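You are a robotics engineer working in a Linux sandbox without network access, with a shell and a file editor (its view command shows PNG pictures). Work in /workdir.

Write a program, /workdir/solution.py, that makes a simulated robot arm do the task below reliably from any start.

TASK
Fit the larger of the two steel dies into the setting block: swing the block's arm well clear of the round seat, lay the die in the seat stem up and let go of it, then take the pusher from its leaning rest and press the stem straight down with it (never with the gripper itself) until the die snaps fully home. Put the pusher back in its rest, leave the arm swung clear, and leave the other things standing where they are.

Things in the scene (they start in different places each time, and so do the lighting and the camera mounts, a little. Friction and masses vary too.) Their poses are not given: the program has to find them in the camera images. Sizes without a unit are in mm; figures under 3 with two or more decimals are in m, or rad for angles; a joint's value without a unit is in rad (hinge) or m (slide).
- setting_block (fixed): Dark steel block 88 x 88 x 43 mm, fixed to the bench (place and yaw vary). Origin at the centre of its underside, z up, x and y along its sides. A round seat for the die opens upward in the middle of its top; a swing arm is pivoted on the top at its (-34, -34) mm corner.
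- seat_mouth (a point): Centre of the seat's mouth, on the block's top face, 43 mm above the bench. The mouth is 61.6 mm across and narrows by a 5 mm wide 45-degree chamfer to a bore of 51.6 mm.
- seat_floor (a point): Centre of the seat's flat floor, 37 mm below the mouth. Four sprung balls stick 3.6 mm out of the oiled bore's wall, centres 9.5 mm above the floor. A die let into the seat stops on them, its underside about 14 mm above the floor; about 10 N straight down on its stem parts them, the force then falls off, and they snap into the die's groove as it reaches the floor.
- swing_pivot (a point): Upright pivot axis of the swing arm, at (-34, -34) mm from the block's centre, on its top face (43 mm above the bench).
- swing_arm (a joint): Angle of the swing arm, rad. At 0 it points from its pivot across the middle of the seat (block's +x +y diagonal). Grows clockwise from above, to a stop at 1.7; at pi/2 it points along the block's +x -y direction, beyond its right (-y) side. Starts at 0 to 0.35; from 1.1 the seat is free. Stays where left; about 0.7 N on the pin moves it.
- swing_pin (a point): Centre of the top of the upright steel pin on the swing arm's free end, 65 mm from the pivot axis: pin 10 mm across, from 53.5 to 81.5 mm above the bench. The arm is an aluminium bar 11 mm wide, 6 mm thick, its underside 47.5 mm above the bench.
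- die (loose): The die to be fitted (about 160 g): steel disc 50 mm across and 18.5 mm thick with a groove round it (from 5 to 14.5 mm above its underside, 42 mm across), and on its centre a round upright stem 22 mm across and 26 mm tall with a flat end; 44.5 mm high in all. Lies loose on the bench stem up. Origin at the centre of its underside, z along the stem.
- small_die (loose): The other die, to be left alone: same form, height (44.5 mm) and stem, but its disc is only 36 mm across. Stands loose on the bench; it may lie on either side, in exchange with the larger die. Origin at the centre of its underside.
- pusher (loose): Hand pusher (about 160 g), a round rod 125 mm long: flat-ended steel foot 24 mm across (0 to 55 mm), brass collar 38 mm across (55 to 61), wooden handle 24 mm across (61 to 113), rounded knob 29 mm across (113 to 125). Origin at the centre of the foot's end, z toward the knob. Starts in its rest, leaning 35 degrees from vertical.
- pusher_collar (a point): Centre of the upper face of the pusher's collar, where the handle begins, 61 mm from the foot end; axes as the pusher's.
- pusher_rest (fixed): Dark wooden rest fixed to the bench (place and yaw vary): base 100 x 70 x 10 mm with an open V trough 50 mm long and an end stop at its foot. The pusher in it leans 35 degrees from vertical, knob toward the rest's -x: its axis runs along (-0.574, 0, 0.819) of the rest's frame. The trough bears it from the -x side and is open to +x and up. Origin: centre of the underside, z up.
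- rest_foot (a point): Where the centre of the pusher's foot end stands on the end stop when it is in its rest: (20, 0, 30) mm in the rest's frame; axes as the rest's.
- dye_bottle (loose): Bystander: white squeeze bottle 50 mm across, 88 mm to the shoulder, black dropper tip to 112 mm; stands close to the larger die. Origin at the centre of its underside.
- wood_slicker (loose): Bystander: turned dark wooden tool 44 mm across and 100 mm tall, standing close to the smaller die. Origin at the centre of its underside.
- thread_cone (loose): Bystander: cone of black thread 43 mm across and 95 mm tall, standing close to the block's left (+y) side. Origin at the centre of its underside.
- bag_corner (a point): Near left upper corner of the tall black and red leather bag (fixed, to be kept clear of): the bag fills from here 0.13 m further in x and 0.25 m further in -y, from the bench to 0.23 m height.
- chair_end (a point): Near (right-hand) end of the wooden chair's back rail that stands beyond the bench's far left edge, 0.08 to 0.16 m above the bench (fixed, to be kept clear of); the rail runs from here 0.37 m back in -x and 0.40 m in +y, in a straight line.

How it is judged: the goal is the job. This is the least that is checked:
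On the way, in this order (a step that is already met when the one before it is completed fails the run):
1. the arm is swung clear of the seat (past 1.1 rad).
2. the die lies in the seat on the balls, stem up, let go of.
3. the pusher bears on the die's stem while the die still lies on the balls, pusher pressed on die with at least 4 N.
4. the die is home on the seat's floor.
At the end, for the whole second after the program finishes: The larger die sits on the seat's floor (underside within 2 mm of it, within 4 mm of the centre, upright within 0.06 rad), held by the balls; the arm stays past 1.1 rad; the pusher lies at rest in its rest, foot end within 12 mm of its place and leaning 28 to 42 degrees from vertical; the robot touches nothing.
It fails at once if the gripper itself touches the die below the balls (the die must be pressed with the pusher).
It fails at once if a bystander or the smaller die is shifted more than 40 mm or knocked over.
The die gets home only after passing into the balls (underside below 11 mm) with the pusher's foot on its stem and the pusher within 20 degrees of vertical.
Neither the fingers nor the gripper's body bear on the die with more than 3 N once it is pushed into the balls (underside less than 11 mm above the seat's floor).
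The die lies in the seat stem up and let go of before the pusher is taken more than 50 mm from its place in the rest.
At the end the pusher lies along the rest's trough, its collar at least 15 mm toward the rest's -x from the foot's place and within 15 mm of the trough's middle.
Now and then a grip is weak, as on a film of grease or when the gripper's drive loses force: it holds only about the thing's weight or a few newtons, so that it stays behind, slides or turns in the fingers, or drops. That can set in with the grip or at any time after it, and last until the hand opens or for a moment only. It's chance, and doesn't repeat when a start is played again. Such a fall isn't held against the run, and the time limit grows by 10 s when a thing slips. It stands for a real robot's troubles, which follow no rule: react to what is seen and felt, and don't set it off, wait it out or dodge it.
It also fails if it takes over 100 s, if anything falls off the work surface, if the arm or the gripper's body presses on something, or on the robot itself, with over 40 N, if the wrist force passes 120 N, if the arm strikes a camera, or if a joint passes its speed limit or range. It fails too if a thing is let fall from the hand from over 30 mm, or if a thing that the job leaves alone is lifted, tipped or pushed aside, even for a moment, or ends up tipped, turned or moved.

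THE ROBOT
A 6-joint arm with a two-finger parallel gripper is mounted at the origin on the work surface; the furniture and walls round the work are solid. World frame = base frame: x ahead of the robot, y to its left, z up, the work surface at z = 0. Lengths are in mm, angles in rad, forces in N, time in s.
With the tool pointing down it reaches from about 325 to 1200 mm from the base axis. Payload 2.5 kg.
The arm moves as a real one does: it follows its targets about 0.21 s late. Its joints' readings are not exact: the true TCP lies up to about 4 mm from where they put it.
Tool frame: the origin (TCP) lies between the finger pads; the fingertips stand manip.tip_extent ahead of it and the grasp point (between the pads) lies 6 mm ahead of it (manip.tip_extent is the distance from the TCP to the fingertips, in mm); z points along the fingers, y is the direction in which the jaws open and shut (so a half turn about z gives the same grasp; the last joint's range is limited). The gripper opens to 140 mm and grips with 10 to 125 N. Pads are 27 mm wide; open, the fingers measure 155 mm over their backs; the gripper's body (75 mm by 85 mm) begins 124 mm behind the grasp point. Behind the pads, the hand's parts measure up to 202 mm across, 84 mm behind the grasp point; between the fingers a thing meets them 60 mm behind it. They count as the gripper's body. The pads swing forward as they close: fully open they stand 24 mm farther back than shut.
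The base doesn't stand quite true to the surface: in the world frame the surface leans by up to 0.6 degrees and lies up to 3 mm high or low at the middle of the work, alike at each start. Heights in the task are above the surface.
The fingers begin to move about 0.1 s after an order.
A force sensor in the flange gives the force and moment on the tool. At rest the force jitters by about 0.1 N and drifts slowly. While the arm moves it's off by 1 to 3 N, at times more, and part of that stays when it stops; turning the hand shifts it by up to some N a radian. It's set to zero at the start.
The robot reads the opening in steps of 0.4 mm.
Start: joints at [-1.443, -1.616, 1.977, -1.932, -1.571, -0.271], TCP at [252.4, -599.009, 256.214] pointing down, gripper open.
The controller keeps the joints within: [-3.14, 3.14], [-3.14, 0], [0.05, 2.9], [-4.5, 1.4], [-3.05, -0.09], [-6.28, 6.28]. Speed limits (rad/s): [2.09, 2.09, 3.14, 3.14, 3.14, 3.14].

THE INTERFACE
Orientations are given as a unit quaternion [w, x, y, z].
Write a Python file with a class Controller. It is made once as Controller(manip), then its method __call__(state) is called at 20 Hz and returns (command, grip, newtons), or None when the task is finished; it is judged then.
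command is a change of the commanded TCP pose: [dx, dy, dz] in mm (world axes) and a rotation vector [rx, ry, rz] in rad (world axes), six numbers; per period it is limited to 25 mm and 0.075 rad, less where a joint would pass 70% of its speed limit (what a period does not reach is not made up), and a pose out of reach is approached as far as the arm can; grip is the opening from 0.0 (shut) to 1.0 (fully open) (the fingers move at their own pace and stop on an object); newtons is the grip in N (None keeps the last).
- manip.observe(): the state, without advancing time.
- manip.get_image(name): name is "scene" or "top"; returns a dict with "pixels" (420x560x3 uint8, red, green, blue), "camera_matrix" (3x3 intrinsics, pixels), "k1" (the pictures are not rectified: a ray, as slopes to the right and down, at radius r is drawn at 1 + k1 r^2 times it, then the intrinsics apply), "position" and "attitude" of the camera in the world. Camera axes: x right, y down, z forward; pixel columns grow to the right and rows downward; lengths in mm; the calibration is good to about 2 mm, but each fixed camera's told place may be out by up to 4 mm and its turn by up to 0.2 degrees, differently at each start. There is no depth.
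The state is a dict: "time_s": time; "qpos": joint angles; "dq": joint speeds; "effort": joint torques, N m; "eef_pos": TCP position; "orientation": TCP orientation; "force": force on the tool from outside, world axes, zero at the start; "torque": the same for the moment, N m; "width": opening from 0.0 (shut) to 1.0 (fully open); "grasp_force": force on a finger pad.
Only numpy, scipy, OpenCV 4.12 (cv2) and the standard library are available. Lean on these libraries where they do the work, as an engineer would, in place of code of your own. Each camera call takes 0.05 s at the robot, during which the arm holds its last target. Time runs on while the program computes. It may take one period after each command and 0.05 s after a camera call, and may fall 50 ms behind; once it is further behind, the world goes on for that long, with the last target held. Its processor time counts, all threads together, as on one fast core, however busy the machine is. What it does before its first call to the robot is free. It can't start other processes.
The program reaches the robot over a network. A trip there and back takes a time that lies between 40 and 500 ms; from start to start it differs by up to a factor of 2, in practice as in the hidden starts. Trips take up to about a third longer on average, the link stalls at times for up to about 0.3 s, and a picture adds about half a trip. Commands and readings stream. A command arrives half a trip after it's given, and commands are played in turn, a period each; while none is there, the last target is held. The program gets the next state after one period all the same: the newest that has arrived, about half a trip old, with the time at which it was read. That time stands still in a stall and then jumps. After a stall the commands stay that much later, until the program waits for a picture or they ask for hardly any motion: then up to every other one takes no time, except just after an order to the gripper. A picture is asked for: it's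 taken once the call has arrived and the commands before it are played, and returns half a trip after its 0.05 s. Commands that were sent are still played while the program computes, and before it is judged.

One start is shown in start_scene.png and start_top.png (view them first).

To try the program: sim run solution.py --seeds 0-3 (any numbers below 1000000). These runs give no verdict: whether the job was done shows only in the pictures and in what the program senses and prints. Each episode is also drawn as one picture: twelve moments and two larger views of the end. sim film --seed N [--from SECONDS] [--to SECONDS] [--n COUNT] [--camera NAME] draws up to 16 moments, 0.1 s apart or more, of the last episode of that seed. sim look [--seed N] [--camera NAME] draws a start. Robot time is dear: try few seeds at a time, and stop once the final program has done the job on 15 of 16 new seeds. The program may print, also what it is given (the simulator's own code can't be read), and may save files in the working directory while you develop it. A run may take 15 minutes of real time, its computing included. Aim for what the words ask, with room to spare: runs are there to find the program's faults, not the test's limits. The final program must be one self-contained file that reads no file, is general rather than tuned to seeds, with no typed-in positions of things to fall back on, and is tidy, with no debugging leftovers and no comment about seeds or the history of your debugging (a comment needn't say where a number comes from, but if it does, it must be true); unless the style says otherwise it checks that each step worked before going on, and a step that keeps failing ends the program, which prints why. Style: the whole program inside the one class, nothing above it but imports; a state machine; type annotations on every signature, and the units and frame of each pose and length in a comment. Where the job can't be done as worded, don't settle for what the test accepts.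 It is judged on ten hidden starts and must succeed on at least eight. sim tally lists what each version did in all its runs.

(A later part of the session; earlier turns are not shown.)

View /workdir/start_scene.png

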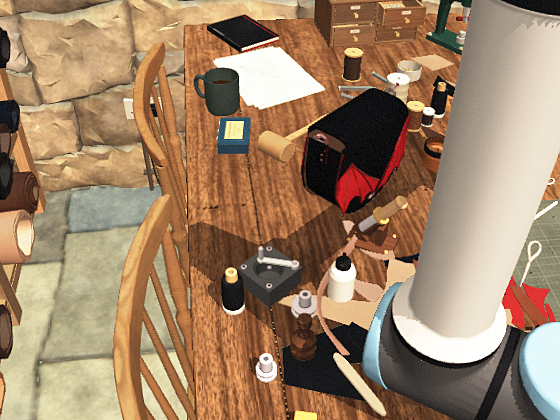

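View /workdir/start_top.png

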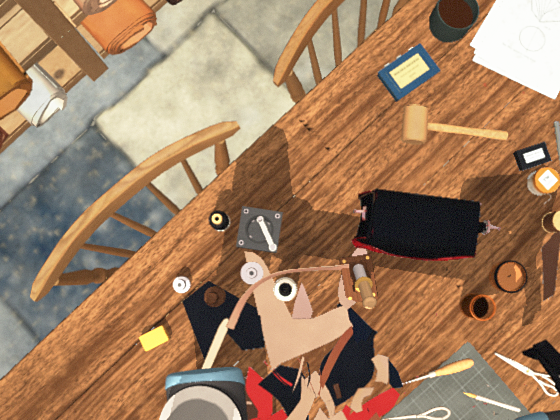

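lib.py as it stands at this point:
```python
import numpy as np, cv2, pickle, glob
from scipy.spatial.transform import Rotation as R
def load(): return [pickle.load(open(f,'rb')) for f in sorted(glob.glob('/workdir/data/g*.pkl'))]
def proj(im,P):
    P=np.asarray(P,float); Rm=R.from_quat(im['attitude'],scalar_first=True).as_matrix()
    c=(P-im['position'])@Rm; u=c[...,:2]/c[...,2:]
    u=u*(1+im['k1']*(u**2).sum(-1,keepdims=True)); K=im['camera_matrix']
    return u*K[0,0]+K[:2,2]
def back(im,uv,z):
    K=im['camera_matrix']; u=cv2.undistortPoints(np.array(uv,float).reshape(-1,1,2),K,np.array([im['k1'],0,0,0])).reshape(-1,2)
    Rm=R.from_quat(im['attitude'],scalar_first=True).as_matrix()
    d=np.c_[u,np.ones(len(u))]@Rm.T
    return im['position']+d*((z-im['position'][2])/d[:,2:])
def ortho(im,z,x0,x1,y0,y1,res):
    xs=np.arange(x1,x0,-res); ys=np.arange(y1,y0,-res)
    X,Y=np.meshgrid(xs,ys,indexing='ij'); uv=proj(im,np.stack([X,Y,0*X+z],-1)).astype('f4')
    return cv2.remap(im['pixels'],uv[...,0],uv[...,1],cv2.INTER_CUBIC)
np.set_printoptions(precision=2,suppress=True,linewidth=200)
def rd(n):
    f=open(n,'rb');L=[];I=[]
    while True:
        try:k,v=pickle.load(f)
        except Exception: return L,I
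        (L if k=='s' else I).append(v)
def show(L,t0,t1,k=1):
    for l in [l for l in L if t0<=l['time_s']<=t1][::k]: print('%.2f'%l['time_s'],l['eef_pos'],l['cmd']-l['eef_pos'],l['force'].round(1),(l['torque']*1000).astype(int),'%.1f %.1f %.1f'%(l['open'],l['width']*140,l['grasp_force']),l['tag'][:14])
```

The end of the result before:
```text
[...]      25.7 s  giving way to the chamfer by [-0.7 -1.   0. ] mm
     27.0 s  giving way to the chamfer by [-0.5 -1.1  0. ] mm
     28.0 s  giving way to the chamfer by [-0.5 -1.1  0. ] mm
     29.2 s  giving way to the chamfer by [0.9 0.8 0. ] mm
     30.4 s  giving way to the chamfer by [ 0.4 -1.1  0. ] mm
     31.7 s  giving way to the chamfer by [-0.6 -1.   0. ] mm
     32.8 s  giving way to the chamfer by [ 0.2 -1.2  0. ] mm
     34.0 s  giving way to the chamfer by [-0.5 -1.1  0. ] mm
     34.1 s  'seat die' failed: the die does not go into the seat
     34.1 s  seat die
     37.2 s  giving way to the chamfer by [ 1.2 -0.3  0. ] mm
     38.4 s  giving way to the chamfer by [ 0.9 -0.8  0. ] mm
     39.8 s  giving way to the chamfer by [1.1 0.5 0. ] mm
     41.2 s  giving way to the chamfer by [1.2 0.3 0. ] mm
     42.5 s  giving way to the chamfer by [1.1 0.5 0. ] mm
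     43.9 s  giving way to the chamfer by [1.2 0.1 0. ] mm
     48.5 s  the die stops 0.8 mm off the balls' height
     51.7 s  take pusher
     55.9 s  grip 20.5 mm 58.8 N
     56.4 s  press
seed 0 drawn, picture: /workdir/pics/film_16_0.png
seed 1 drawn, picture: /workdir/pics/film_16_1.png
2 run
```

```bash
cd /workdir; python3 -c "
from lib import *
L,I=rd('logs/1799217326_1287.pkl')
show(L,14.5,20.3,1);print();show(L,24.3,29.8,2)
L,I=rd('logs/1799217326_1286.pkl')
print();show(L,14.7,20.9,1)
"
```

View /workdir/pics/film_16_0.png

```text
14.53 [468.07 110.77  50.03] [ 0.    0.   -0.08] [ 8.6 -7.5  0.7] [-278 -281   30] 47.0 50.2 0.0 take die
14.58 [468.06 110.77  50.  ] [ 0.02  0.   -0.04] [ 8.3 -7.2  0.1] [-271 -281   21] 46.0 50.2 0.0 take die
14.63 [468.08 110.76  49.99] [-0.    0.02 -0.04] [ 8.1 -7.9  0.3] [-282 -282   15] 45.0 50.2 0.0 take die
14.67 [468.08 110.77  49.99] [-0.01 -0.   -0.04] [ 8.2 -7.8  0.6] [-269 -290   21] 44.0 49.4 0.0 take die
14.72 [468.09 110.77  49.98] [-0.02  0.   -0.02] [ 8.  -7.6  0.3] [-270 -274   27] 43.0 48.3 0.0 take die
14.78 [468.08 110.76  49.97] [-0.01  0.01 -0.02] [ 8.3 -7.6  0.2] [-273 -278   20] 42.0 47.1 0.0 take die
14.83 [468.09 110.76  49.98] [-0.01  0.01 -0.02] [ 7.8 -7.7  0.3] [-279 -272   19] 41.0 46.0 0.0 take die
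14.88 [468.09 110.75  49.97] [-0.01  0.02 -0.02] [ 8.  -7.6  0.2] [-265 -280   19] 40.0 45.2 0.0 take die
14.92 [468.1  110.76  49.99] [-0.02  0.01 -0.03] [ 8.4 -7.8  0.2] [-269 -279   26] 39.0 44.5 0.0 take die
14.97 [468.09 110.75  49.98] [-0.01  0.02 -0.02] [ 8.1 -7.7  0.5] [-277 -293   18] 38.0 43.3 0.0 take die
15.02 [468.09 110.77  49.96] [-0.01  0.   -0.01] [ 7.8 -7.6  0.4] [-280 -282   21] 37.0 42.2 0.0 take die
15.07 [468.08 110.76  49.97] [-0.01  0.01 -0.02] [ 8.1 -7.4  0.2] [-265 -288   16] 36.0 41.4 0.0 take die
15.13 [468.08 110.75  49.97] [-0.01  0.02 -0.01] [ 8.3 -7.5  0.5] [-277 -282   25] 35.0 40.3 0.0 take die
15.18 [468.09 110.76  49.97] [-0.01  0.01 -0.01] [ 8.  -7.4  0.4] [-284 -287   18] 34.0 39.1 0.0 take die
15.22 [468.08 110.77  49.97] [-0.01  0.   -0.01] [ 8.2 -7.6  0.2] [-271 -287   16] 33.0 38.4 0.0 take die
15.28 [468.1  110.76  49.98] [-0.03  0.01 -0.02] [ 8.3 -7.7  0.3] [-275 -281   27] 32.0 37.2 0.0 take die
15.32 [468.08 110.77  49.97] [-0.01  0.   -0.01] [ 8.2 -7.6  0.3] [-284 -289   16] 31.0 36.1 0.0 take die
15.38 [468.08 110.77  49.96] [-0.    0.   -0.01] [ 8.2 -7.5  0.2] [-284 -289   19] 30.0 35.3 0.0 take die
15.43 [468.1  110.75  49.98] [-0.03  0.02 -0.03] [ 8.  -7.5  0.4] [-271 -290   24] 29.0 34.2 0.0 take die
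15.47 [468.07 110.76  49.97] [-0.    0.01 -0.01] [ 8.2 -7.7  0.1] [-274 -281   19] 28.0 33.1 0.0 take die
15.53 [468.08 110.76  49.96] [-0.    0.01 -0.01] [ 8.1 -7.6  0.3] [-277 -289   18] 27.0 31.9 0.0 take die
15.58 [468.06 110.75  49.95] [0.01 0.02 0.  ] [ 8.2 -7.6  0.3] [-276 -291   20] 26.0 31.2 0.0 take die
15.63 [468.09 110.77  49.97] [-0.01  0.   -0.02] [ 8.3 -7.5  0.2] [-281 -297   17] 25.0 30.0 0.0 take die
15.68 [468.07 110.77  49.95] [ 0.  0. -0.] [ 8.4 -7.8  0.6] [-270 -282   11] 24.0 29.3 0.0 take die
15.73 [468.09 110.75  49.97] [-0.01  0.02 -0.01] [ 8.1 -7.5  0.4] [-274 -289   24] 23.0 28.1 0.0 take die
15.78 [468.07 110.76  49.95] [0.   0.01 0.  ] [ 8.4 -7.6  0.3] [-283 -278   27] 22.0 27.0 0.0 take die
15.83 [468.08 110.77  49.97] [-0.01  0.01 -0.01] [ 8.2 -7.4  0.5] [-275 -283   21] 21.0 26.2 0.0 take die
15.87 [468.08 110.75  49.94] [-0.    0.02  0.01] [ 8.1 -7.4  0.4] [-275 -279   14] 21.0 25.5 0.0 take die
15.93 [468.09 110.76  49.97] [-0.01  0.01 -0.01] [ 8.5 -7.5  0.6] [-286 -292   18] 21.0 23.9 0.0 take die
15.98 [468.08 110.77  49.96] [-0.01  0.01 -0.01] [ 8.3 -7.4  0.2] [-275 -281   18] 21.0 23.2 0.0 take die
16.02 [468.09 110.75  49.97] [-0.01  0.03 -0.01] [ 7.4 -7.   0.7] [-67 -39   9] 46.0 22.4 0.4 take die
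16.08 [468.11 110.75  50.  ] [-0.04  0.02 -0.04] [ 7.7 -7.8  2. ] [-233  -68   16] 46.0 21.3 7.6 take die
16.12 [468.13 110.75  50.01] [-0.05  0.02 -0.06] [ 7.8 -7.4  1.4] [-233 -115   15] 46.0 21.3 8.0 take die
16.18 [468.12 110.75  50.01] [-0.04  0.02 -0.05] [ 7.6 -7.5  1.5] [-235 -129   15] 46.0 21.3 8.0 take die
16.23 [468.12 110.76  50.01] [-0.05  0.01 -0.06] [ 7.9 -7.4  1.3] [-243 -130   19] 46.0 21.3 8.0 take die
16.27 [468.11 110.77  49.99] [-0.03  0.   -0.04] [ 8.2 -7.5  0.2] [-269 -261   31] 46.0 23.6 0.0 take die
16.33 [468.1  110.77  49.99] [-0.03 -0.   -0.04] [ 8.  -7.6  0.4] [-266 -276    9] 46.0 37.2 0.0 take die
16.38 [468.08 110.76  49.96] [-0.    0.01 -0.  ] [ 8.1 -7.5  0.5] [-278 -289    9] 46.0 45.6 0.0 take die
16.40 [468.1  110.74  49.97] [-0.02  0.03 -0.02] [ 7.9 -7.6  0.2] [-275 -279   13] 46.0 46.0 0.0 take die
16.40 [468.1  110.74  49.97] [-0.02  0.03 -0.02] [ 7.9 -7.6  0.2] [-275 -279   13] 46.0 46.0 0.0 take die
16.52 [468.08 110.76  49.96] [-0.01  0.01 -0.01] [ 8.1 -7.2  0.5] [-273 -280   18] 46.0 46.0 0.0 take die
16.58 [468.11 110.74  49.98] [-0.04  0.03 -0.03] [ 8.2 -7.4  0.5] [-265 -283   18] 46.0 46.0 0.0 take die
16.62 [468.08 110.76  49.96] [-0.01  0.01 -0.01] [ 8.1 -7.6  0.5] [-276 -282   27] 46.0 46.0 0.0 take die
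16.68 [468.1  110.75  49.98] [-0.03  0.02 -0.03] [ 7.8 -7.2  0. ] [-272 -281   21] 46.0 46.0 0.0 take die
16.73 [468.06 110.76  49.95] [0.01 0.01 0.01] [ 8.2 -6.9 -0.1] [-261 -280   19] 46.0 46.0 0.0 take die
16.78 [468.08 110.77  49.96] [-0.01  0.   -0.01] [ 8.  -7.4  0. ] [-258 -287    7] 46.0 46.0 0.0 take die
16.82 [468.07 110.76  49.95] [0.   0.01 0.  ] [ 8.6 -6.9  0.7] [-255 -297   19] 46.0 46.0 0.0 take die
16.88 [468.09 110.75  49.97] [-0.02  0.02 -0.02] [ 8.7 -7.   0.7] [-271 -300    8] 46.0 46.0 0.0 take die
16.92 [468.1  110.76  49.98] [-0.03  0.01 -0.02] [ 8.3 -6.9  0.1] [-262 -293    5] 46.0 46.0 0.0 take die
16.98 [468.08 110.77  49.96] [-0.    0.   -0.01] [ 7.5 -6.4  0.4] [-228 -270    3] 46.0 46.0 0.0 take die
17.02 [468.08 110.75  49.96] [-0.    0.02 -0.  ] [ 7.4 -5.7  1.4] [-214 -282   10] 46.0 46.0 0.0 take die
17.07 [468.09 110.75  49.96] [-0.02  0.02 -0.01] [ 8.  -5.5  1.1] [-196 -280    4] 46.0 46.0 0.0 take die
17.13 [468.08 110.76  49.96] [-0.01  0.01 -0.01] [ 7.2 -4.9  1.4] [-195 -248    6] 46.0 46.0 0.0 take die
17.18 [468.1  110.76  49.97] [-0.02  0.01 -0.01] [ 7.  -4.5  0.6] [-189 -250    0] 46.0 46.0 0.0 take die
17.23 [468.07 110.77  49.96] [ 0.   -0.   -0.01] [ 6.9 -5.   0.6] [-175 -236    0] 46.0 46.0 0.0 take die
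17.27 [468.09 110.76  49.97] [-0.01  0.01 -0.01] [ 7.1 -4.   0.6] [-162 -245    3] 46.0 46.0 0.0 take die
17.32 [468.08 110.75  49.97] [-0.01  0.02 -0.01] [ 5.6 -3.3 -0.1] [-140 -220   -4] 46.0 46.0 0.0 take die
17.38 [468.1  110.76  49.97] [-0.03  0.01 -0.01] [ 5.8 -3.4 -0.2] [-129 -205    1] 46.0 46.0 0.0 take die
17.43 [468.09 110.77  49.96] [-0.01 -0.   -0.01] [ 4.5 -2.3 -0.3] [ -90 -196   -4] 46.0 46.0 0.0 take die
17.47 [468.08 110.77  49.96] [-0.01  0.   -0.01] [ 5.  -2.6 -0.2] [-102 -159  -18] 46.0 46.0 0.0 take die
17.53 [468.08 110.76  49.97] [-0.    0.01 -0.01] [ 4.1 -0.9 -1.5] [ -79 -132  -15] 46.0 46.0 0.0 take die
17.58 [468.09 110.76  49.96] [-0.01  0.01 -0.  ] [ 3.2 -0.7 -0.1] [ -48 -104   -5] 46.0 46.0 0.0 take die
17.63 [468.1  110.75  49.98] [-0.03  0.02 -0.03] [ 2.8  0.3 -0.5] [-34 -92   0] 46.0 46.0 0.0 take die
17.68 [468.07 110.76  49.95] [0.   0.01 0.  ] [1.4 0.4 0.1] [-27 -68  -2] 46.0 46.0 0.0 take die
17.73 [468.09 110.75  49.96] [-0.01  0.02 -0.01] [ 0.4 -0.  -0.1] [-16 -55  -1] 46.0 46.0 0.0 take die
17.78 [468.07 110.75  49.95] [0.   0.02 0.  ] [ 0.4 -0.   0.8] [ -5 -41   5] 46.0 46.0 0.0 take die
17.83 [468.1  110.75  49.97] [-0.02  0.02 -0.01] [0.1 0.7 0.3] [-6 -9 -2] 46.0 46.0 0.0 take die
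17.87 [468.11 110.74  49.99] [-0.04  0.03 -0.03] [-0.2  0.4  0.2] [-19  17   2] 46.0 46.0 0.0 take die
17.93 [468.09 110.75  49.98] [-0.02  0.02 -0.02] [-1.1  0.9  0.8] [-23  20   3] 46.0 46.0 0.0 take die
17.97 [468.08 110.75  49.96] [-0.    0.02 -0.  ] [-1.7  0.9  1. ] [-1 40 14] 46.0 46.0 0.0 take die
18.03 [468.08 110.76  49.97] [-0.01  0.01 -0.02] [-2.7  0.3  0.8] [ 3 73 23] 46.0 46.0 0.0 take die
18.08 [468.09 110.75  49.98] [-0.02  0.02 -0.02] [-2.7  0.7  0.2] [ 0 94 13] 46.0 46.0 0.0 take die
18.13 [468.08 110.74  49.97] [-0.01  0.03 -0.01] [-4.   0.4  0.2] [  4 109  17] 46.0 46.0 0.0 take die
18.18 [468.09 110.76  49.97] [-0.02  0.01 -0.02] [-4.5 -0.5 -0.5] [ -7 147  30] 46.0 46.0 0.0 take die
18.23 [468.09 110.76  49.96] [-0.01  0.01 -0.01] [-4.9 -1.   0.2] [-13 151  30] 46.0 46.0 0.0 take die
18.27 [468.07 110.77  49.95] [ 0.01  0.01 -0.  ] [-4.3 -0.   0.2] [ -9 121  19] 46.0 46.0 0.0 take die
18.33 [468.1  110.74  49.98] [-0.02  0.03 -0.03] [-4.5 -0.6  0.5] [-19 164  19] 46.0 46.0 0.0 take die
18.38 [468.09 110.75  49.99] [-0.02  0.02 -0.03] [-4.4  0.5  1. ] [-17 166  43] 46.0 46.0 0.0 take die
18.42 [468.09 110.75  49.97] [-0.01  0.03 -0.02] [-5.5 -0.1  0.6] [-21 173  30] 46.0 46.0 0.0 take die
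18.48 [468.07 110.76  49.96] [ 0.01  0.01 -0.01] [-4.8 -0.1  0.5] [-11 160  33] 46.0 46.0 0.0 take die
18.52 [468.08 110.75  49.97] [-0.    0.02 -0.01] [-5.3 -0.3  1.1] [-27 169  32] 46.0 46.0 0.0 take die
18.57 [468.08 110.76  49.95] [-0.01  0.02  0.  ] [-5.3 -0.1  1.1] [-29 160  27] 46.0 46.0 0.0 take die
18.63 [468.08 110.75  49.95] [-0.01  0.03  0.  ] [-5.3 -0.1 -0.1] [ -8 178  35] 46.0 46.0 0.0 take die
18.68 [468.08 110.76  49.96] [-0.    0.01 -0.  ] [-5.3  0.1  0.5] [-11 168  25] 46.0 46.0 0.0 take die
18.72 [468.08 110.75  49.96] [-0.    0.02 -0.  ] [-5.6 -0.   0.5] [-19 182  40] 45.0 46.0 0.0 take die
18.77 [468.07 110.75  49.97] [ 0.    0.02 -0.01] [-5.8 -0.   0.2] [-13 187  34] 44.0 46.0 0.0 take die
18.83 [468.08 110.76  49.96] [-0.01  0.02 -0.01] [-5.8  0.2  0.4] [-20 195  26] 43.0 46.0 0.0 take die
18.88 [468.09 110.75  49.97] [-0.01  0.02 -0.01] [-5.2 -0.1  0.5] [-17 181  30] 42.0 46.0 0.0 take die
18.93 [468.07 110.76  49.95] [0.01 0.01 0.  ] [-5.6 -0.2  0.3] [-16 180  32] 41.0 46.0 0.0 take die
18.97 [468.05 110.77  49.94] [0.02 0.   0.01] [-5.8  0.2  0.3] [-15 186  27] 40.0 45.2 0.0 take die
19.02 [468.08 110.76  49.96] [-0.    0.01 -0.  ] [-5.4 -0.4  0. ] [-25 173  37] 39.0 44.5 0.0 take die
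19.08 [468.08 110.76  49.96] [-0.    0.01 -0.  ] [-5.6 -0.1  0.3] [-20 177  27] 38.0 43.3 0.0 take die
19.12 [468.08 110.74  49.96] [-0.01  0.03 -0.  ] [-5.3 -0.4  0.3] [-10 167  22] 37.0 42.2 0.0 take die
19.18 [468.08 110.76  49.97] [-0.01  0.01 -0.01] [-5.4  0.1  0.2] [-18 182  36] 36.0 41.4 0.0 take die
19.23 [468.08 110.76  49.97] [-0.01  0.01 -0.01] [-5.4  0.2  0.6] [-21 182  28] 35.0 40.3 0.0 take die
19.28 [468.07 110.76  49.96] [ 0.01  0.01 -0.  ] [-5.7 -0.2  0.4] [-17 169  26] 34.0 39.1 0.0 take die
19.33 [468.1  110.75  49.98] [-0.03  0.02 -0.03] [-5.7 -0.1 -0.2] [-22 183  21] 33.0 38.0 0.0 take die
19.38 [468.08 110.76  49.96] [-0.    0.02 -0.01] [-5.6  0.2  0.5] [-25 181  24] 32.0 37.2 0.0 take die
19.43 [468.08 110.77  49.96] [-0.01  0.   -0.01] [-5.4  0.   0.5] [-20 179  25] 31.0 36.1 0.0 take die
19.48 [468.1  110.77  49.98] [-0.02  0.   -0.02] [-5.5  0.1 -0.3] [-12 180  23] 30.0 35.3 0.0 take die
19.53 [468.08 110.76  49.98] [-0.01  0.01 -0.02] [-5.5 -0.1  0.1] [-11 184  34] 29.0 34.2 0.0 take die
19.58 [468.08 110.76  49.97] [-0.01  0.01 -0.01] [-5.3 -0.1  0.1] [-16 182  33] 28.0 33.1 0.0 take die
19.63 [468.08 110.77  49.95] [-0.  0.  0.] [-5.1  0.1  0.3] [-19 182  29] 27.0 32.3 0.0 take die
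19.68 [468.08 110.76  49.96] [-0.    0.01 -0.01] [-5.4 -0.1  0.2] [-13 180  26] 26.0 31.2 0.0 take die
19.73 [468.07 110.77  49.96] [ 0.01  0.01 -0.  ] [-5.2 -0.2  0.5] [-16 185  24] 25.0 30.0 0.0 take die
19.77 [468.09 110.76  49.98] [-0.02  0.01 -0.03] [-5.5 -0.1  0.7] [-136  311   38] 24.0 29.6 0.4 take die
19.82 [468.08 110.75  49.96] [-0.    0.02 -0.01] [-5.4  0.   0.3] [ 19 132  33] 23.0 28.5 0.0 take die
19.88 [468.08 110.76  49.97] [-0.    0.01 -0.01] [-5.7 -0.5  0.5] [-59 193  30] 22.0 27.4 0.1 take die
19.93 [468.08 110.76  49.97] [-0.01  0.01 -0.01] [-5.1 -0.1  0.4] [ 15 134  23] 21.0 26.2 0.0 take die
19.98 [468.09 110.76  49.98] [-0.02  0.02 -0.02] [-5.8 -0.3  0.2] [-20 194  28] 21.0 25.1 0.0 take die
20.03 [468.07 110.74  49.95] [0.   0.03 0.  ] [-5.3 -0.1  0.3] [ -1 188  46] 21.0 24.3 0.0 take die
20.07 [468.06 110.76  49.95] [0.01 0.01 0.01] [-5.2 -0.   0.4] [-11 157  28] 21.0 23.2 0.0 take die
20.13 [468.08 110.76  49.96] [-0.01  0.01 -0.01] [-5.6  0.2  0.4] [  5 185  32] 0.0 22.0 0.0 robot frame mi
20.18 [468.08 110.77  49.96] [-0.01  0.   -0.  ] [-5.7  0.2  3.2] [ 78 432  35] 0.0 21.3 5.9 robot frame mi
20.22 [468.13 110.76  50.  ] [-0.05  0.02 -0.05] [-5.9  0.   1.7] [ 35 344  36] 0.0 21.3 8.0 robot frame mi
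20.28 [468.13 110.75  50.01] [-0.06  0.02 -0.05] [-6.1 -0.2  1.6] [ 29 310  35] 0.0 21.3 8.0 robot frame mi

24.33 [ 573.59 -108.1    99.74] [ 0.17 -0.08 -3.79] [-5.4 -0.8 -1. ] [-29 173  21] 0.0 19.0 39.0 seat die
24.42 [ 573.59 -108.12   97.78] [ 0.16 -0.07 -1.83] [-5.6 -0.3 -0.9] [ -7 181  23] 0.0 19.0 39.0 seat die
24.53 [ 573.61 -108.13   96.53] [ 0.15 -0.05 -0.58] [-5.8 -0.1 -1. ] [-10 189  32] 0.0 19.0 39.0 seat die
24.63 [ 573.63 -108.15   96.12] [ 0.12 -0.04 -0.77] [-5.8  0.5 -1.4] [  5 185  33] 0.0 19.0 39.0 seat die
24.73 [ 573.64 -108.12   95.96] [ 0.11 -0.06 -1.81] [-6.5  0.6 -1. ] [ 13 191  39] 0.0 19.0 39.0 seat die
24.83 [ 573.66 -108.15   95.88] [ 0.09 -0.04 -2.4 ] [-6.1  0.6 -0.8] [ 13 197  30] 0.0 19.0 39.0 seat die
24.93 [ 573.66 -108.16   95.51] [ 0.09 -0.03 -2.4 ] [-6.   0.5 -1. ] [ -1 198  41] 0.0 19.0 39.0 seat die
25.02 [ 573.66 -108.14   94.73] [ 0.09 -0.05 -2.4 ] [-5.2 -0.2 -1.5] [-15 176  20] 0.0 19.0 39.0 seat die
25.12 [ 573.64 -108.13   94.03] [ 0.11 -0.05 -2.4 ] [-5.6 -0.4 -1.3] [  5 179  26] 0.0 19.0 39.0 seat die
25.23 [ 573.66 -108.15   93.35] [ 0.1  -0.04 -2.4 ] [-5.3 -0.5 -1.3] [-13 187  33] 0.0 19.0 39.0 seat die
25.33 [ 573.65 -108.13   92.66] [ 0.1  -0.06 -2.4 ] [-5.8  0.2 -1.4] [  1 186  31] 0.0 19.0 39.0 seat die
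25.43 [ 573.82 -108.23   92.19] [-0.07  0.04  0.3 ] [-6.7  0.2  6.4] [141 577  58] 0.0 19.0 39.6 seat die
25.53 [ 574.23 -108.46   91.97] [-1.67  0.43  1.01] [-8.6  0.2 13.7] [299 973  60] 0.0 19.0 40.3 giving way to 
25.62 [ 574.58 -108.64   91.83] [-2.01  0.62  1.15] [-8.9  0.1 17.8] [ 433 1143   68] 0.0 19.0 40.7 giving way to 
25.73 [ 574.18 -108.45   92.13] [-1.61  0.43  0.86] [-5.1 -0.1  4. ] [  52 -122    4] 0.0 19.0 39.4 giving way to 
25.82 [ 573.27 -108.18   92.34] [-0.71  0.15  0.64] [-5.7 -0.2 -1. ] [  6 174  25] 0.0 19.0 39.0 giving way to 
25.93 [ 572.75 -108.02   92.56] [-0.19 -0.    0.42] [-5.4 -0.3 -1. ] [ -4 186  31] 0.0 19.0 39.0 giving way to 
26.02 [ 572.59 -108.01   92.76] [-0.03 -0.02 -0.37] [-5.6  0.  -1. ] [ -5 174  31] 0.0 19.0 39.0 giving way to 
26.12 [ 572.51 -107.98   92.8 ] [ 0.06 -0.05 -1.62] [-5.1 -0.2 -1.1] [-11 168  18] 0.0 19.0 39.0 giving way to 
26.23 [ 572.48 -107.97   92.84] [ 0.08 -0.05 -2.4 ] [-5.2 -0.5 -1.1] [-11 173  19] 0.0 19.0 39.0 giving way to 
26.33 [ 572.48 -108.     92.46] [ 0.08 -0.03 -2.4 ] [-5.2 -0.4 -1.2] [-16 179  21] 0.0 19.0 39.0 giving way to 
26.43 [ 572.81 -108.18   92.04] [-0.65 -0.29  0.77] [-7.8 -0.5  9.7] [189 830  56] 0.0 19.0 40.0 giving way to 
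26.52 [ 573.22 -108.4    91.86] [-1.47 -0.51  1.2 ] [-9.   0.4 16.1] [ 344 1129   77] 0.0 19.0 40.6 giving way to 
26.63 [ 573.31 -108.42   91.97] [-1.55 -0.49  1.09] [-4.9  0.7  6.9] [ 424 -228   43] 0.0 19.0 39.8 giving way to 
26.73 [ 572.56 -108.43   92.27] [-0.81 -0.48  0.8 ] [-5.3 -0.5 -0.5] [23 99 27] 0.0 19.0 39.1 giving way to 
26.83 [ 571.98 -108.61   92.52] [-0.23 -0.31  0.54] [-5.4 -0.4 -1.3] [-22 183  21] 0.0 19.0 39.0 giving way to 
26.92 [ 571.81 -108.72   92.73] [-0.05 -0.19  0.33] [-5.3 -0.5 -1.8] [-29 184  21] 0.0 19.0 39.0 giving way to 
< truncated lines 145-153 >
...9 -109.2    91.92] [-1.57  1.04  1.04] [-4.9  0.1  5.3] [ 185 -287   35] 0.0 19.0 39.6 giving way to 
27.93 [ 571.56 -108.66   92.27] [-0.73  0.5   0.69] [-6.1 -0.5 -0.6] [-31 141  30] 0.0 19.0 39.0 giving way to 
28.02 [ 571.05 -108.34   92.47] [-0.23  0.19  0.49] [-5.4 -0.1 -1.6] [-12 197  37] 0.0 19.0 39.0 giving way to 
28.13 [ 570.84 -108.19   92.68] [-0.02  0.03  0.28] [-5.7  0.1 -1.3] [ -4 195  30] 0.0 19.0 39.0 giving way to 
28.23 [ 570.77 -108.14   92.77] [ 0.05 -0.02 -1.02] [-5.5 -0.1 -1.6] [-12 185  23] 0.0 19.0 39.0 giving way to 
28.32 [ 570.76 -108.12   92.84] [ 0.06 -0.03 -2.28] [-5.3 -0.4 -1.6] [-17 177  22] 0.0 19.0 39.0 giving way to 
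28.42 [ 570.76 -108.13   92.82] [ 0.07 -0.03 -2.4 ] [-5.8  0.2 -1.1] [-25 178  26] 0.0 19.0 39.0 giving way to 
28.42 [ 570.76 -108.13   92.82] [ 0.07 -0.03 -2.4 ] [-5.8  0.2 -1.1] [-25 178  26] 0.0 19.0 39.0 giving way to 
28.42 [ 570.76 -108.13   92.82] [ 0.07 -0.03 -2.4 ] [-5.8  0.2 -1.1] [-25 178  26] 0.0 19.0 39.0 giving way to 
28.73 [ 571.39 -108.5    91.72] [-1.16  0.41  0.61] [-8.4  0.2 13.8] [ 259 1141   83] 0.0 19.0 40.4 giving way to 
28.82 [ 571.54 -108.62   91.65] [-1.91  0.6   0.93] [-10.1   0.3  16.2] [ 283 1503   96] 0.0 19.0 40.6 giving way to 
28.93 [ 571.58 -108.67   91.58] [-1.95  0.65  1.  ] [-10.4   0.2  17.7] [ 294 1772  105] 0.0 19.0 40.8 giving way to 
29.03 [ 571.34 -108.51   91.84] [-1.71  0.49  0.74] [-6.3  0.8  7.8] [443 391  71] 0.0 19.0 39.8 giving way to 
29.13 [ 570.64 -108.28   92.17] [-1.01  0.26  0.41] [-4.9 -0.4  1.1] [  0 -10  22] 0.0 19.0 39.2 giving way to 
29.23 [ 570.01 -108.09   92.3 ] [-0.38  0.06  0.27] [-5.2 -0.4 -1.3] [-26 141  21] 0.0 19.0 39.0 giving way to 
29.33 [ 569.7  -107.99   92.38] [-0.07 -0.04 -0.4 ] [-5.3 -0.4 -1.4] [ -2 177  31] 0.0 19.0 39.0 giving way to 
29.43 [ 569.61 -108.     92.43] [ 0.02 -0.02 -1.66] [-5.3 -0.  -1.7] [-18 176  24] 0.0 19.0 39.0 giving way to 
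29.53 [ 569.56 -107.97   92.42] [ 0.07 -0.06 -2.4 ] [-5.4  0.  -2. ] [-26 177  27] 0.0 19.0 39.0 giving way to 
29.63 [ 569.66 -108.05   92.09] [-0.03  0.03 -2.4 ] [-5.9 -0.7  1.4] [-108  352   36] 0.0 19.0 39.3 giving way to 
29.72 [ 569.87 -108.25   91.72] [-0.76 -0.07  0.74] [-7.5 -1.7  7.7] [-344  948   47] 0.0 19.0 39.8 giving way to 

14.70 [418.65 -49.75  51.3 ] [ 0.08 -0.03 -2.41] [-7.3 -0.3  0.2] [-16  47 -67] 50.0 50.2 0.0 take die
14.75 [418.66 -49.77  50.46] [ 0.07 -0.02 -1.56] [-7.5 -0.7  0.1] [-14  53 -64] 50.0 50.2 0.0 take die
14.80 [418.67 -49.78  49.91] [ 0.06 -0.01 -1.02] [-7.9 -0.3  0.1] [-20  44 -66] 50.0 50.2 0.0 take die
14.85 [418.67 -49.76  49.53] [ 0.06 -0.03 -0.63] [-8.1 -0.   0.6] [-13  39 -62] 50.0 50.2 0.0 take die
14.90 [418.69 -49.76  49.3 ] [ 0.04 -0.03 -0.4 ] [-8.   0.2  0.2] [-12  45 -68] 50.0 50.2 0.0 take die
14.96 [418.72 -49.78  49.15] [ 0.01 -0.01 -0.25] [-8.  -0.1  0.2] [-15  42 -66] 49.0 50.2 0.0 take die
15.00 [418.69 -49.78  49.05] [ 0.03 -0.01 -0.16] [-7.9 -0.4  0.3] [-11  45 -65] 48.0 50.2 0.0 take die
15.05 [418.7  -49.8   48.98] [ 0.03  0.01 -0.09] [-8.4  0.1  0.3] [-20  56 -61] 47.0 50.2 0.0 take die
15.08 [418.72 -49.77  48.98] [ 0.   -0.02 -0.08] [-8.1 -0.5  0.5] [-19  48 -61] 46.0 50.2 0.0 take die
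15.13 [418.71 -49.79  48.95] [ 0.01  0.   -0.05] [-8.  -0.4  0.6] [-19  42 -63] 45.0 50.2 0.0 take die
15.20 [418.72 -49.79  48.93] [ 0.01 -0.   -0.04] [-7.9 -0.5  0.4] [-14  47 -62] 44.0 50.2 0.0 take die
15.25 [418.72 -49.78  48.91] [-0.   -0.01 -0.01] [-8.1 -0.2  0.1] [-18  52 -76] 43.0 49.0 0.0 take die
15.30 [418.72 -49.78  48.91] [ 0.01 -0.01 -0.02] [-8.5 -0.3  0.2] [ -9  48 -59] 42.0 47.9 0.0 take die
15.35 [418.73 -49.8   48.92] [-0.    0.01 -0.02] [-7.9 -0.3  0.6] [-16  37 -64] 41.0 47.1 0.0 take die
15.40 [418.71 -49.77  48.9 ] [ 0.01 -0.02 -0.  ] [-7.8 -0.2  0.3] [-23  45 -53] 40.0 46.0 0.0 take die
15.45 [418.73 -49.79  48.9 ] [-0. -0. -0.] [-8.  -0.7  0.4] [-19  57 -58] 39.0 45.2 0.0 take die
15.48 [418.73 -49.79  48.91] [-0.01  0.   -0.02] [-8.  -0.5  0.3] [-13  40 -65] 38.0 44.1 0.0 take die
15.53 [418.72 -49.8   48.9 ] [ 0.01  0.01 -0.01] [-8.1 -0.4  0.2] [-10  53 -53] 37.0 43.3 0.0 take die
15.53 [418.72 -49.8   48.9 ] [ 0.01  0.01 -0.01] [-8.1 -0.4  0.2] [-10  53 -53] 36.0 43.3 0.0 take die
15.66 [418.71 -49.78  48.89] [ 0.01 -0.01  0.  ] [-8.  -0.3  0.4] [ -4  42 -69] 35.0 41.0 0.0 take die
15.70 [418.71 -49.79  48.9 ] [ 0.01 -0.   -0.  ] [-8.  -0.8  0.2] [-14  50 -59] 34.0 39.9 0.0 take die
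15.75 [418.7  -49.78  48.89] [ 0.02 -0.01  0.01] [-8.4 -0.3  0.2] [-19  36 -54] 33.0 39.1 0.0 take die
15.80 [418.73 -49.8   48.91] [-0.    0.01 -0.01] [-7.9 -0.4  0.2] [-10  40 -49] 32.0 38.0 0.0 take die
15.85 [418.71 -49.78  48.89] [ 0.01 -0.01  0.  ] [-7.9 -0.2  0.7] [ -8  51 -61] 31.0 37.2 0.0 take die
15.90 [418.72 -49.79  48.9 ] [0.01 0.   0.  ] [-7.9 -0.4  0.5] [-23  46 -56] 30.0 36.1 0.0 take die
15.95 [418.72 -49.79  48.91] [ 0.   -0.   -0.01] [-8.2 -0.5  0.3] [-17  44 -61] 29.0 35.3 0.0 take die
16.00 [418.73 -49.79  48.9 ] [-0.01  0.   -0.  ] [-7.9 -0.7  0.4] [-23   0 -60] 28.0 34.2 0.0 take die
16.06 [418.78 -49.81  48.95] [-0.06  0.02 -0.05] [-8.  -0.6  0.1] [ -3  53 -80] 27.0 33.1 0.0 take die
16.11 [418.77 -49.82  48.94] [-0.04  0.03 -0.04] [-8.3 -1.1  0.5] [-27  39 -64] 26.0 31.9 0.0 take die
16.15 [418.75 -49.81  48.93] [-0.03  0.02 -0.04] [-7.6 -0.5  0.7] [-34   5 -62] 25.0 31.2 0.0 take die
16.21 [418.77 -49.82  48.94] [-0.05  0.03 -0.05] [-8.3 -0.8  0.3] [-13  39 -58] 24.0 30.0 0.0 take die
16.26 [418.75 -49.81  48.93] [-0.02  0.02 -0.04] [-8.3 -0.5  0.6] [ -6  67 -63] 23.0 29.3 0.0 take die
16.30 [418.76 -49.83  48.93] [-0.03  0.04 -0.03] [-7.9 -0.4  0.5] [-27  -7 -57] 22.0 28.1 0.0 take die
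16.35 [418.77 -49.83  48.94] [-0.04  0.05 -0.04] [-7.9 -0.8  0.6] [-50 -15 -60] 21.0 27.4 0.0 take die
16.40 [418.76 -49.82  48.93] [-0.04  0.03 -0.03] [-7.6 -0.9  0.6] [-38 -22 -68] 21.0 26.2 0.0 take die
16.44 [418.73 -49.8   48.91] [-0.01  0.01 -0.01] [-8.  -0.8  0.7] [-97  -5 -61] 21.0 25.5 0.1 take die
16.49 [418.74 -49.8   48.92] [-0.02  0.01 -0.02] [-8.6 -0.4  0.9] [-22  57 -54] 21.0 24.3 0.0 take die
16.56 [418.76 -49.81  48.93] [-0.04  0.03 -0.03] [-8.2 -0.5 -0.1] [-11  53 -69] 21.0 23.2 0.0 take die
16.60 [418.75 -49.81  48.93] [-0.03  0.02 -0.03] [-7.9 -0.5  0.6] [-41  -1 -66] 46.0 22.0 0.0 take die
16.65 [418.76 -49.8   48.94] [-0.03  0.01 -0.04] [-8.7  0.1  3.7] [117 293 -56] 46.0 21.3 7.1 take die
16.70 [418.77 -49.81  48.95] [-0.05  0.02 -0.05] [-9.2 -0.1  2.2] [ 85 216 -59] 46.0 21.3 8.0 take die
16.75 [418.77 -49.83  48.95] [-0.05  0.04 -0.05] [-9.  -0.1  2.6] [ 72 206 -57] 46.0 21.3 8.0 take die
16.80 [418.77 -49.81  48.95] [-0.04  0.02 -0.06] [-8.9 -0.2  2. ] [ 63 199 -60] 46.0 21.3 8.0 take die
16.85 [418.8  -49.82  48.98] [-0.07  0.03 -0.09] [-9.  -0.1  2.3] [ 76 199 -72] 46.0 21.3 8.0 take die
16.91 [418.75 -49.8   48.94] [-0.03  0.01 -0.04] [-8.4 -0.6  0.3] [-22  55 -62] 46.0 27.4 0.0 take die
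16.93 [418.75 -49.8   48.92] [-0.02  0.01 -0.03] [-8.3 -0.4  0.4] [-22  61 -58] 46.0 33.4 0.0 take die
17.01 [418.73 -49.79  48.91] [-0.    0.   -0.01] [-8.5 -0.5  0.5] [-12  50 -66] 46.0 45.6 0.0 take die
17.06 [418.71 -49.78  48.89] [ 0.01 -0.01  0.01] [-8.5 -0.7  1. ] [-23  44 -59] 46.0 46.0 0.0 take die
17.10 [418.72 -49.79  48.9 ] [ 0.   -0.   -0.01] [-8.5 -0.3  0.6] [ -5  45 -68] 46.0 46.0 0.0 take die
17.15 [418.69 -49.76  48.88] [ 0.03 -0.03  0.02] [-8.2 -0.5  0.5] [-21  52 -68] 46.0 46.0 0.0 take die
17.21 [418.74 -49.79  48.91] [-0.01  0.   -0.01] [-8.6 -0.2  0.7] [-10  51 -57] 46.0 46.0 0.0 take die
17.25 [418.73 -49.79  48.91] [-0.01 -0.   -0.01] [-8.3 -0.5  0.5] [-13  53 -61] 46.0 46.0 0.0 take die
17.30 [418.72 -49.79  48.9 ] [ 0.  0. -0.] [-8.7 -0.3  0.4] [-20  54 -61] 46.0 46.0 0.0 take die
17.36 [418.73 -49.79  48.91] [-0.    0.   -0.01] [-7.7 -0.7  0.1] [-14  28 -57] 46.0 46.0 0.0 take die
17.40 [418.71 -49.78  48.9 ] [ 0.02 -0.01 -0.  ] [-7.9 -0.8  0.3] [-21  45 -66] 46.0 46.0 0.0 take die
17.45 [418.73 -49.79  48.91] [-0.   -0.   -0.01] [-7.9  0.   0.8] [-13  35 -62] 46.0 46.0 0.0 take die
17.51 [418.72 -49.79  48.9 ] [ 0.01  0.   -0.  ] [-7.5 -0.8 -0.5] [-19  32 -57] 46.0 46.0 0.0 take die
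17.56 [418.71 -49.77  48.89] [ 0.01 -0.02  0.  ] [-7.7 -0.1 -0. ] [-12  42 -68] 46.0 46.0 0.0 take die
17.60 [418.71 -49.78  48.9 ] [ 0.02 -0.01 -0.  ] [-7.2 -0.5  0.7] [-21  48 -69] 46.0 46.0 0.0 take die
17.65 [418.72 -49.79  48.91] [ 0.01  0.01 -0.01] [-7.6 -1.4  0. ] [-11  32 -68] 46.0 46.0 0.0 take die
17.69 [418.72 -49.79  48.9 ] [ 0.  0. -0.] [-6.6 -0.  -0.2] [-13  39 -63] 46.0 46.0 0.0 take die
17.75 [418.74 -49.8   48.91] [-0.01  0.02 -0.02] [-6.5 -0.6  0.8] [-22  38 -72] 46.0 46.0 0.0 take die
17.80 [418.71 -49.77  48.89] [ 0.02 -0.02  0.  ] [-6.7 -1.1  0.5] [-28  41 -60] 46.0 46.0 0.0 take die
17.85 [418.72 -49.78  48.89] [ 0.01 -0.01  0.  ] [-5.  -0.9  0.3] [-18  22 -63] 46.0 46.0 0.0 take die
17.90 [418.72 -49.8   48.89] [0.01 0.01 0.  ] [-5.  -0.9  0.3] [-38  25 -53] 46.0 46.0 0.0 take die
17.94 [418.74 -49.79  48.92] [-0.01  0.   -0.02] [-4.4 -1.   0.1] [-23  34 -59] 46.0 46.0 0.0 take die
18.00 [418.73 -49.78  48.9 ] [-0.   -0.01 -0.01] [-4.4 -1.2  0.7] [-16  29 -41] 46.0 46.0 0.0 take die
18.05 [418.73 -49.79  48.91] [-0.    0.   -0.01] [-3.6 -1.   0.3] [-18  25 -47] 46.0 46.0 0.0 take die
18.10 [418.72 -49.8   48.91] [ 0.    0.01 -0.01] [-2.5 -1.5  0.4] [-22  18 -39] 46.0 46.0 0.0 take die
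18.16 [418.72 -49.79  48.92] [ 0.    0.   -0.02] [-3.2 -1.2  0.5] [-11  22 -36] 46.0 46.0 0.0 take die
18.19 [418.71 -49.79  48.9 ] [ 0.01 -0.    0.  ] [-2.2 -1.1  1.4] [-36  19 -26] 46.0 46.0 0.0 take die
18.24 [418.72 -49.79  48.91] [ 0.01  0.   -0.01] [-1.6 -0.4  1. ] [-16   9 -11] 46.0 46.0 0.0 take die
18.30 [418.73 -49.8   48.91] [-0.01  0.01 -0.02] [-1.3 -0.4  0.3] [-12  16 -17] 46.0 46.0 0.0 take die
18.35 [418.73 -49.78  48.91] [-0.   -0.01 -0.01] [-0.8 -0.2  0.5] [-15   4 -24] 46.0 46.0 0.0 take die
18.41 [418.72 -49.77  48.89] [ 0.01 -0.02  0.  ] [ 0.  -1.1  0.2] [-10  -1 -18] 46.0 46.0 0.0 take die
18.45 [418.71 -49.78  48.9 ] [ 0.01 -0.01 -0.  ] [-1.1  0.   0.6] [-21  -2   1] 46.0 46.0 0.0 take die
18.50 [418.71 -49.77  48.9 ] [ 0.01 -0.02 -0.  ] [-0.7  0.2  1. ] [-7  1  0] 46.0 46.0 0.0 take die
18.55 [418.71 -49.79  48.9 ] [ 0.01 -0.    0.  ] [-0.1  0.2  0.9] [-18   7  15] 46.0 46.0 0.0 take die
18.61 [418.72 -49.77  48.9 ] [ 0.   -0.02 -0.  ] [0.8 1.3 0.5] [-17  -5  26] 46.0 46.0 0.0 take die
18.65 [418.73 -49.78  48.91] [-0.   -0.01 -0.01] [1.1 0.9 0. ] [ -8 -14  14] 46.0 46.0 0.0 take die
18.70 [418.72 -49.78  48.9 ] [ 0.   -0.01 -0.01] [1.3 0.9 0.6] [-12  -3  23] 46.0 46.0 0.0 take die
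18.76 [418.73 -49.79  48.91] [-0.01  0.   -0.01] [1.5 1.1 0.7] [-11  -2  40] 46.0 46.0 0.0 take die
18.79 [418.71 -49.76  48.89] [ 0.01 -0.02  0.01] [1.2 1.7 0.6] [-12 -16  35] 46.0 46.0 0.0 take die
18.86 [418.72 -49.8   48.91] [ 0.01  0.01 -0.01] [1.6 1.7 0.9] [-4 -8 38] 46.0 46.0 0.0 take die
18.90 [418.73 -49.8   48.91] [-0.01  0.01 -0.01] [1.9 1.3 0.9] [-5 -7 35] 46.0 46.0 0.0 take die
18.96 [418.71 -49.77  48.88] [ 0.01 -0.02  0.01] [2.4 1.6 0.2] [  0 -30  53] 46.0 46.0 0.0 take die
19.00 [418.72 -49.79  48.91] [ 0.    0.   -0.01] [1.9 2.3 0. ] [-14 -19  63] 46.0 46.0 0.0 take die
19.05 [418.7  -49.77  48.89] [ 0.02 -0.02  0.01] [ 2.1  2.5 -0.2] [14 -8 43] 46.0 46.0 0.0 take die
19.09 [418.72 -49.8   48.91] [ 0.    0.01 -0.02] [2.2 1.8 0.1] [  3 -20  50] 46.0 46.0 0.0 take die
19.16 [418.71 -49.77  48.89] [ 0.01 -0.02  0.01] [1.8 2.  0.3] [ -5 -14  44] 46.0 46.0 0.0 take die
19.19 [418.73 -49.79  48.9 ] [-0.01  0.   -0.01] [2.1 2.4 0.5] [ -4 -10  48] 46.0 46.0 0.0 take die
19.24 [418.73 -49.79  48.91] [-0.    0.   -0.01] [2.3 2.6 0.6] [ -9 -15  56] 46.0 46.0 0.0 take die
19.31 [418.73 -49.79  48.91] [-0.   -0.   -0.01] [2.8 2.1 0.4] [-3 -6 56] 46.0 46.0 0.0 take die
19.34 [418.73 -49.79  48.92] [-0.01 -0.   -0.02] [2.3 2.5 0.1] [-8 -8 52] 45.0 46.0 0.0 take die
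19.40 [418.72 -49.79  48.9 ] [ 0.  0. -0.] [2.7 2.3 0.2] [ -1 -12  54] 44.0 46.0 0.0 take die
19.45 [418.71 -49.77  48.88] [ 0.02 -0.02  0.01] [2.6 1.8 0.4] [ -3 -16  50] 43.0 46.0 0.0 take die
19.50 [418.72 -49.78  48.91] [ 0.   -0.01 -0.01] [2.2 2.3 0.5] [ -8 -24  58] 42.0 46.0 0.0 take die
19.55 [418.71 -49.79  48.9 ] [ 0.02  0.   -0.  ] [2.5 2.4 0.2] [  8 -17  60] 41.0 46.0 0.0 take die
19.61 [418.71 -49.8   48.9 ] [ 0.01  0.01 -0.01] [2.3 2.2 0.3] [  0 -26  45] 40.0 46.0 0.0 take die
19.64 [418.73 -49.79  48.91] [-0.01  0.   -0.01] [2.5 1.8 0.4] [ 3 -4 49] 39.0 45.2 0.0 take die
19.70 [418.73 -49.78  48.9 ] [-0.   -0.01 -0.01] [2.6 2.  0.3] [-11 -18  46] 38.0 44.1 0.0 take die
19.75 [418.73 -49.79  48.91] [-0.01  0.   -0.01] [2.3 2.1 0.2] [-11 -12  45] 37.0 43.3 0.0 take die
19.79 [418.72 -49.81  48.9 ] [ 0.01  0.02 -0.01] [ 2.4  2.2 -0.1] [ -1 -10  46] 36.0 42.2 0.0 take die
19.84 [418.72 -49.79  48.9 ] [ 0.    0.01 -0.01] [2.3 2.  0.4] [ -1 -23  47] 35.0 41.4 0.0 take die
19.90 [418.72 -49.78  48.9 ] [ 0.   -0.01 -0.01] [ 2.3  2.2 -0.1] [ -5 -17  49] 34.0 40.3 0.0 take die
19.95 [418.71 -49.76  48.89] [ 0.02 -0.03  0.01] [2.3 2.3 0.3] [  0 -18  52] 33.0 39.1 0.0 take die
20.00 [418.73 -49.79  48.91] [-0.    0.   -0.01] [2.3 2.5 0.1] [ 0 -7 42] 32.0 38.0 0.0 take die
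20.06 [418.73 -49.78  48.9 ] [-0.01 -0.01 -0.01] [2.1 2.4 0.4] [ -9 -21  57] 31.0 37.2 0.0 take die
20.10 [418.71 -49.77  48.89] [ 0.02 -0.02  0.  ] [ 2.4  2.1 -0.1] [ -6 -16  44] 30.0 36.1 0.0 take die
20.13 [418.71 -49.79  48.9 ] [ 0.01 -0.    0.  ] [2.3 1.9 0.3] [  2 -23  51] 29.0 35.7 0.0 take die
20.19 [418.72 -49.79  48.9 ] [ 0.01 -0.   -0.  ] [ 2.2  2.1 -0.1] [ -1 -23  52] 28.0 34.2 0.0 take die
20.26 [418.71 -49.78  48.89] [ 0.02 -0.01  0.01] [2.1 2.2 0.2] [-4 -5 49] 27.0 33.1 0.0 take die
20.31 [418.71 -49.79  48.9 ] [ 0.01  0.   -0.  ] [2.3 2.2 0.2] [-2 -4 54] 26.0 31.9 0.0 take die
20.36 [418.7  -49.77  48.89] [ 0.02 -0.02  0.01] [1.9 2.3 0.1] [-11  -6  50] 25.0 31.2 0.0 take die
20.41 [418.72 -49.79  48.9 ] [ 0.01  0.   -0.  ] [2.5 2.1 0.2] [-15 -13  53] 24.0 30.0 0.0 take die
20.45 [418.73 -49.82  48.92] [-0.01  0.03 -0.02] [2.7 2.4 0. ] [ 40 -39  52] 23.0 29.3 0.0 take die
20.50 [418.72 -49.8   48.91] [ 0.01  0.01 -0.01] [2.3 1.9 0.3] [-39  -9  58] 22.0 28.1 0.0 take die
20.56 [418.71 -49.8   48.9 ] [ 0.01  0.01 -0.  ] [ 2.1  1.6 -0.1] [-17   1  51] 21.0 27.0 0.0 take die
20.60 [418.71 -49.8   48.91] [ 0.01  0.01 -0.01] [2.2 2.2 0.3] [ -8 -36  43] 21.0 26.2 0.0 take die
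20.65 [418.71 -49.81  48.9 ] [ 0.01  0.02 -0.01] [2.5 2.1 0.1] [ 19 -32  50] 21.0 25.1 0.0 take die
20.70 [418.71 -49.79  48.89] [ 0.02 -0.    0.  ] [2.5 2.  0.6] [  4 -19  56] 21.0 24.3 0.0 take die
20.76 [418.72 -49.79  48.9 ] [ 0.01  0.   -0.01] [2.1 1.8 0.8] [-24  -2  44] 21.0 23.2 0.0 take die
20.78 [418.72 -49.79  48.9 ] [ 0. -0. -0.] [2.3 1.6 0.6] [-38  42  42] 0.0 22.4 0.2 robot frame mi
20.85 [418.73 -49.79  48.9 ] [-0.  0. -0.] [1.7 2.1 2.6] [105 148  52] 0.0 21.3 7.1 robot frame mi
20.90 [418.76 -49.79  48.94] [-0.04 -0.   -0.04] [2.1 1.8 1.5] [89 78 54] 0.0 21.3 8.0 robot frame mi
```

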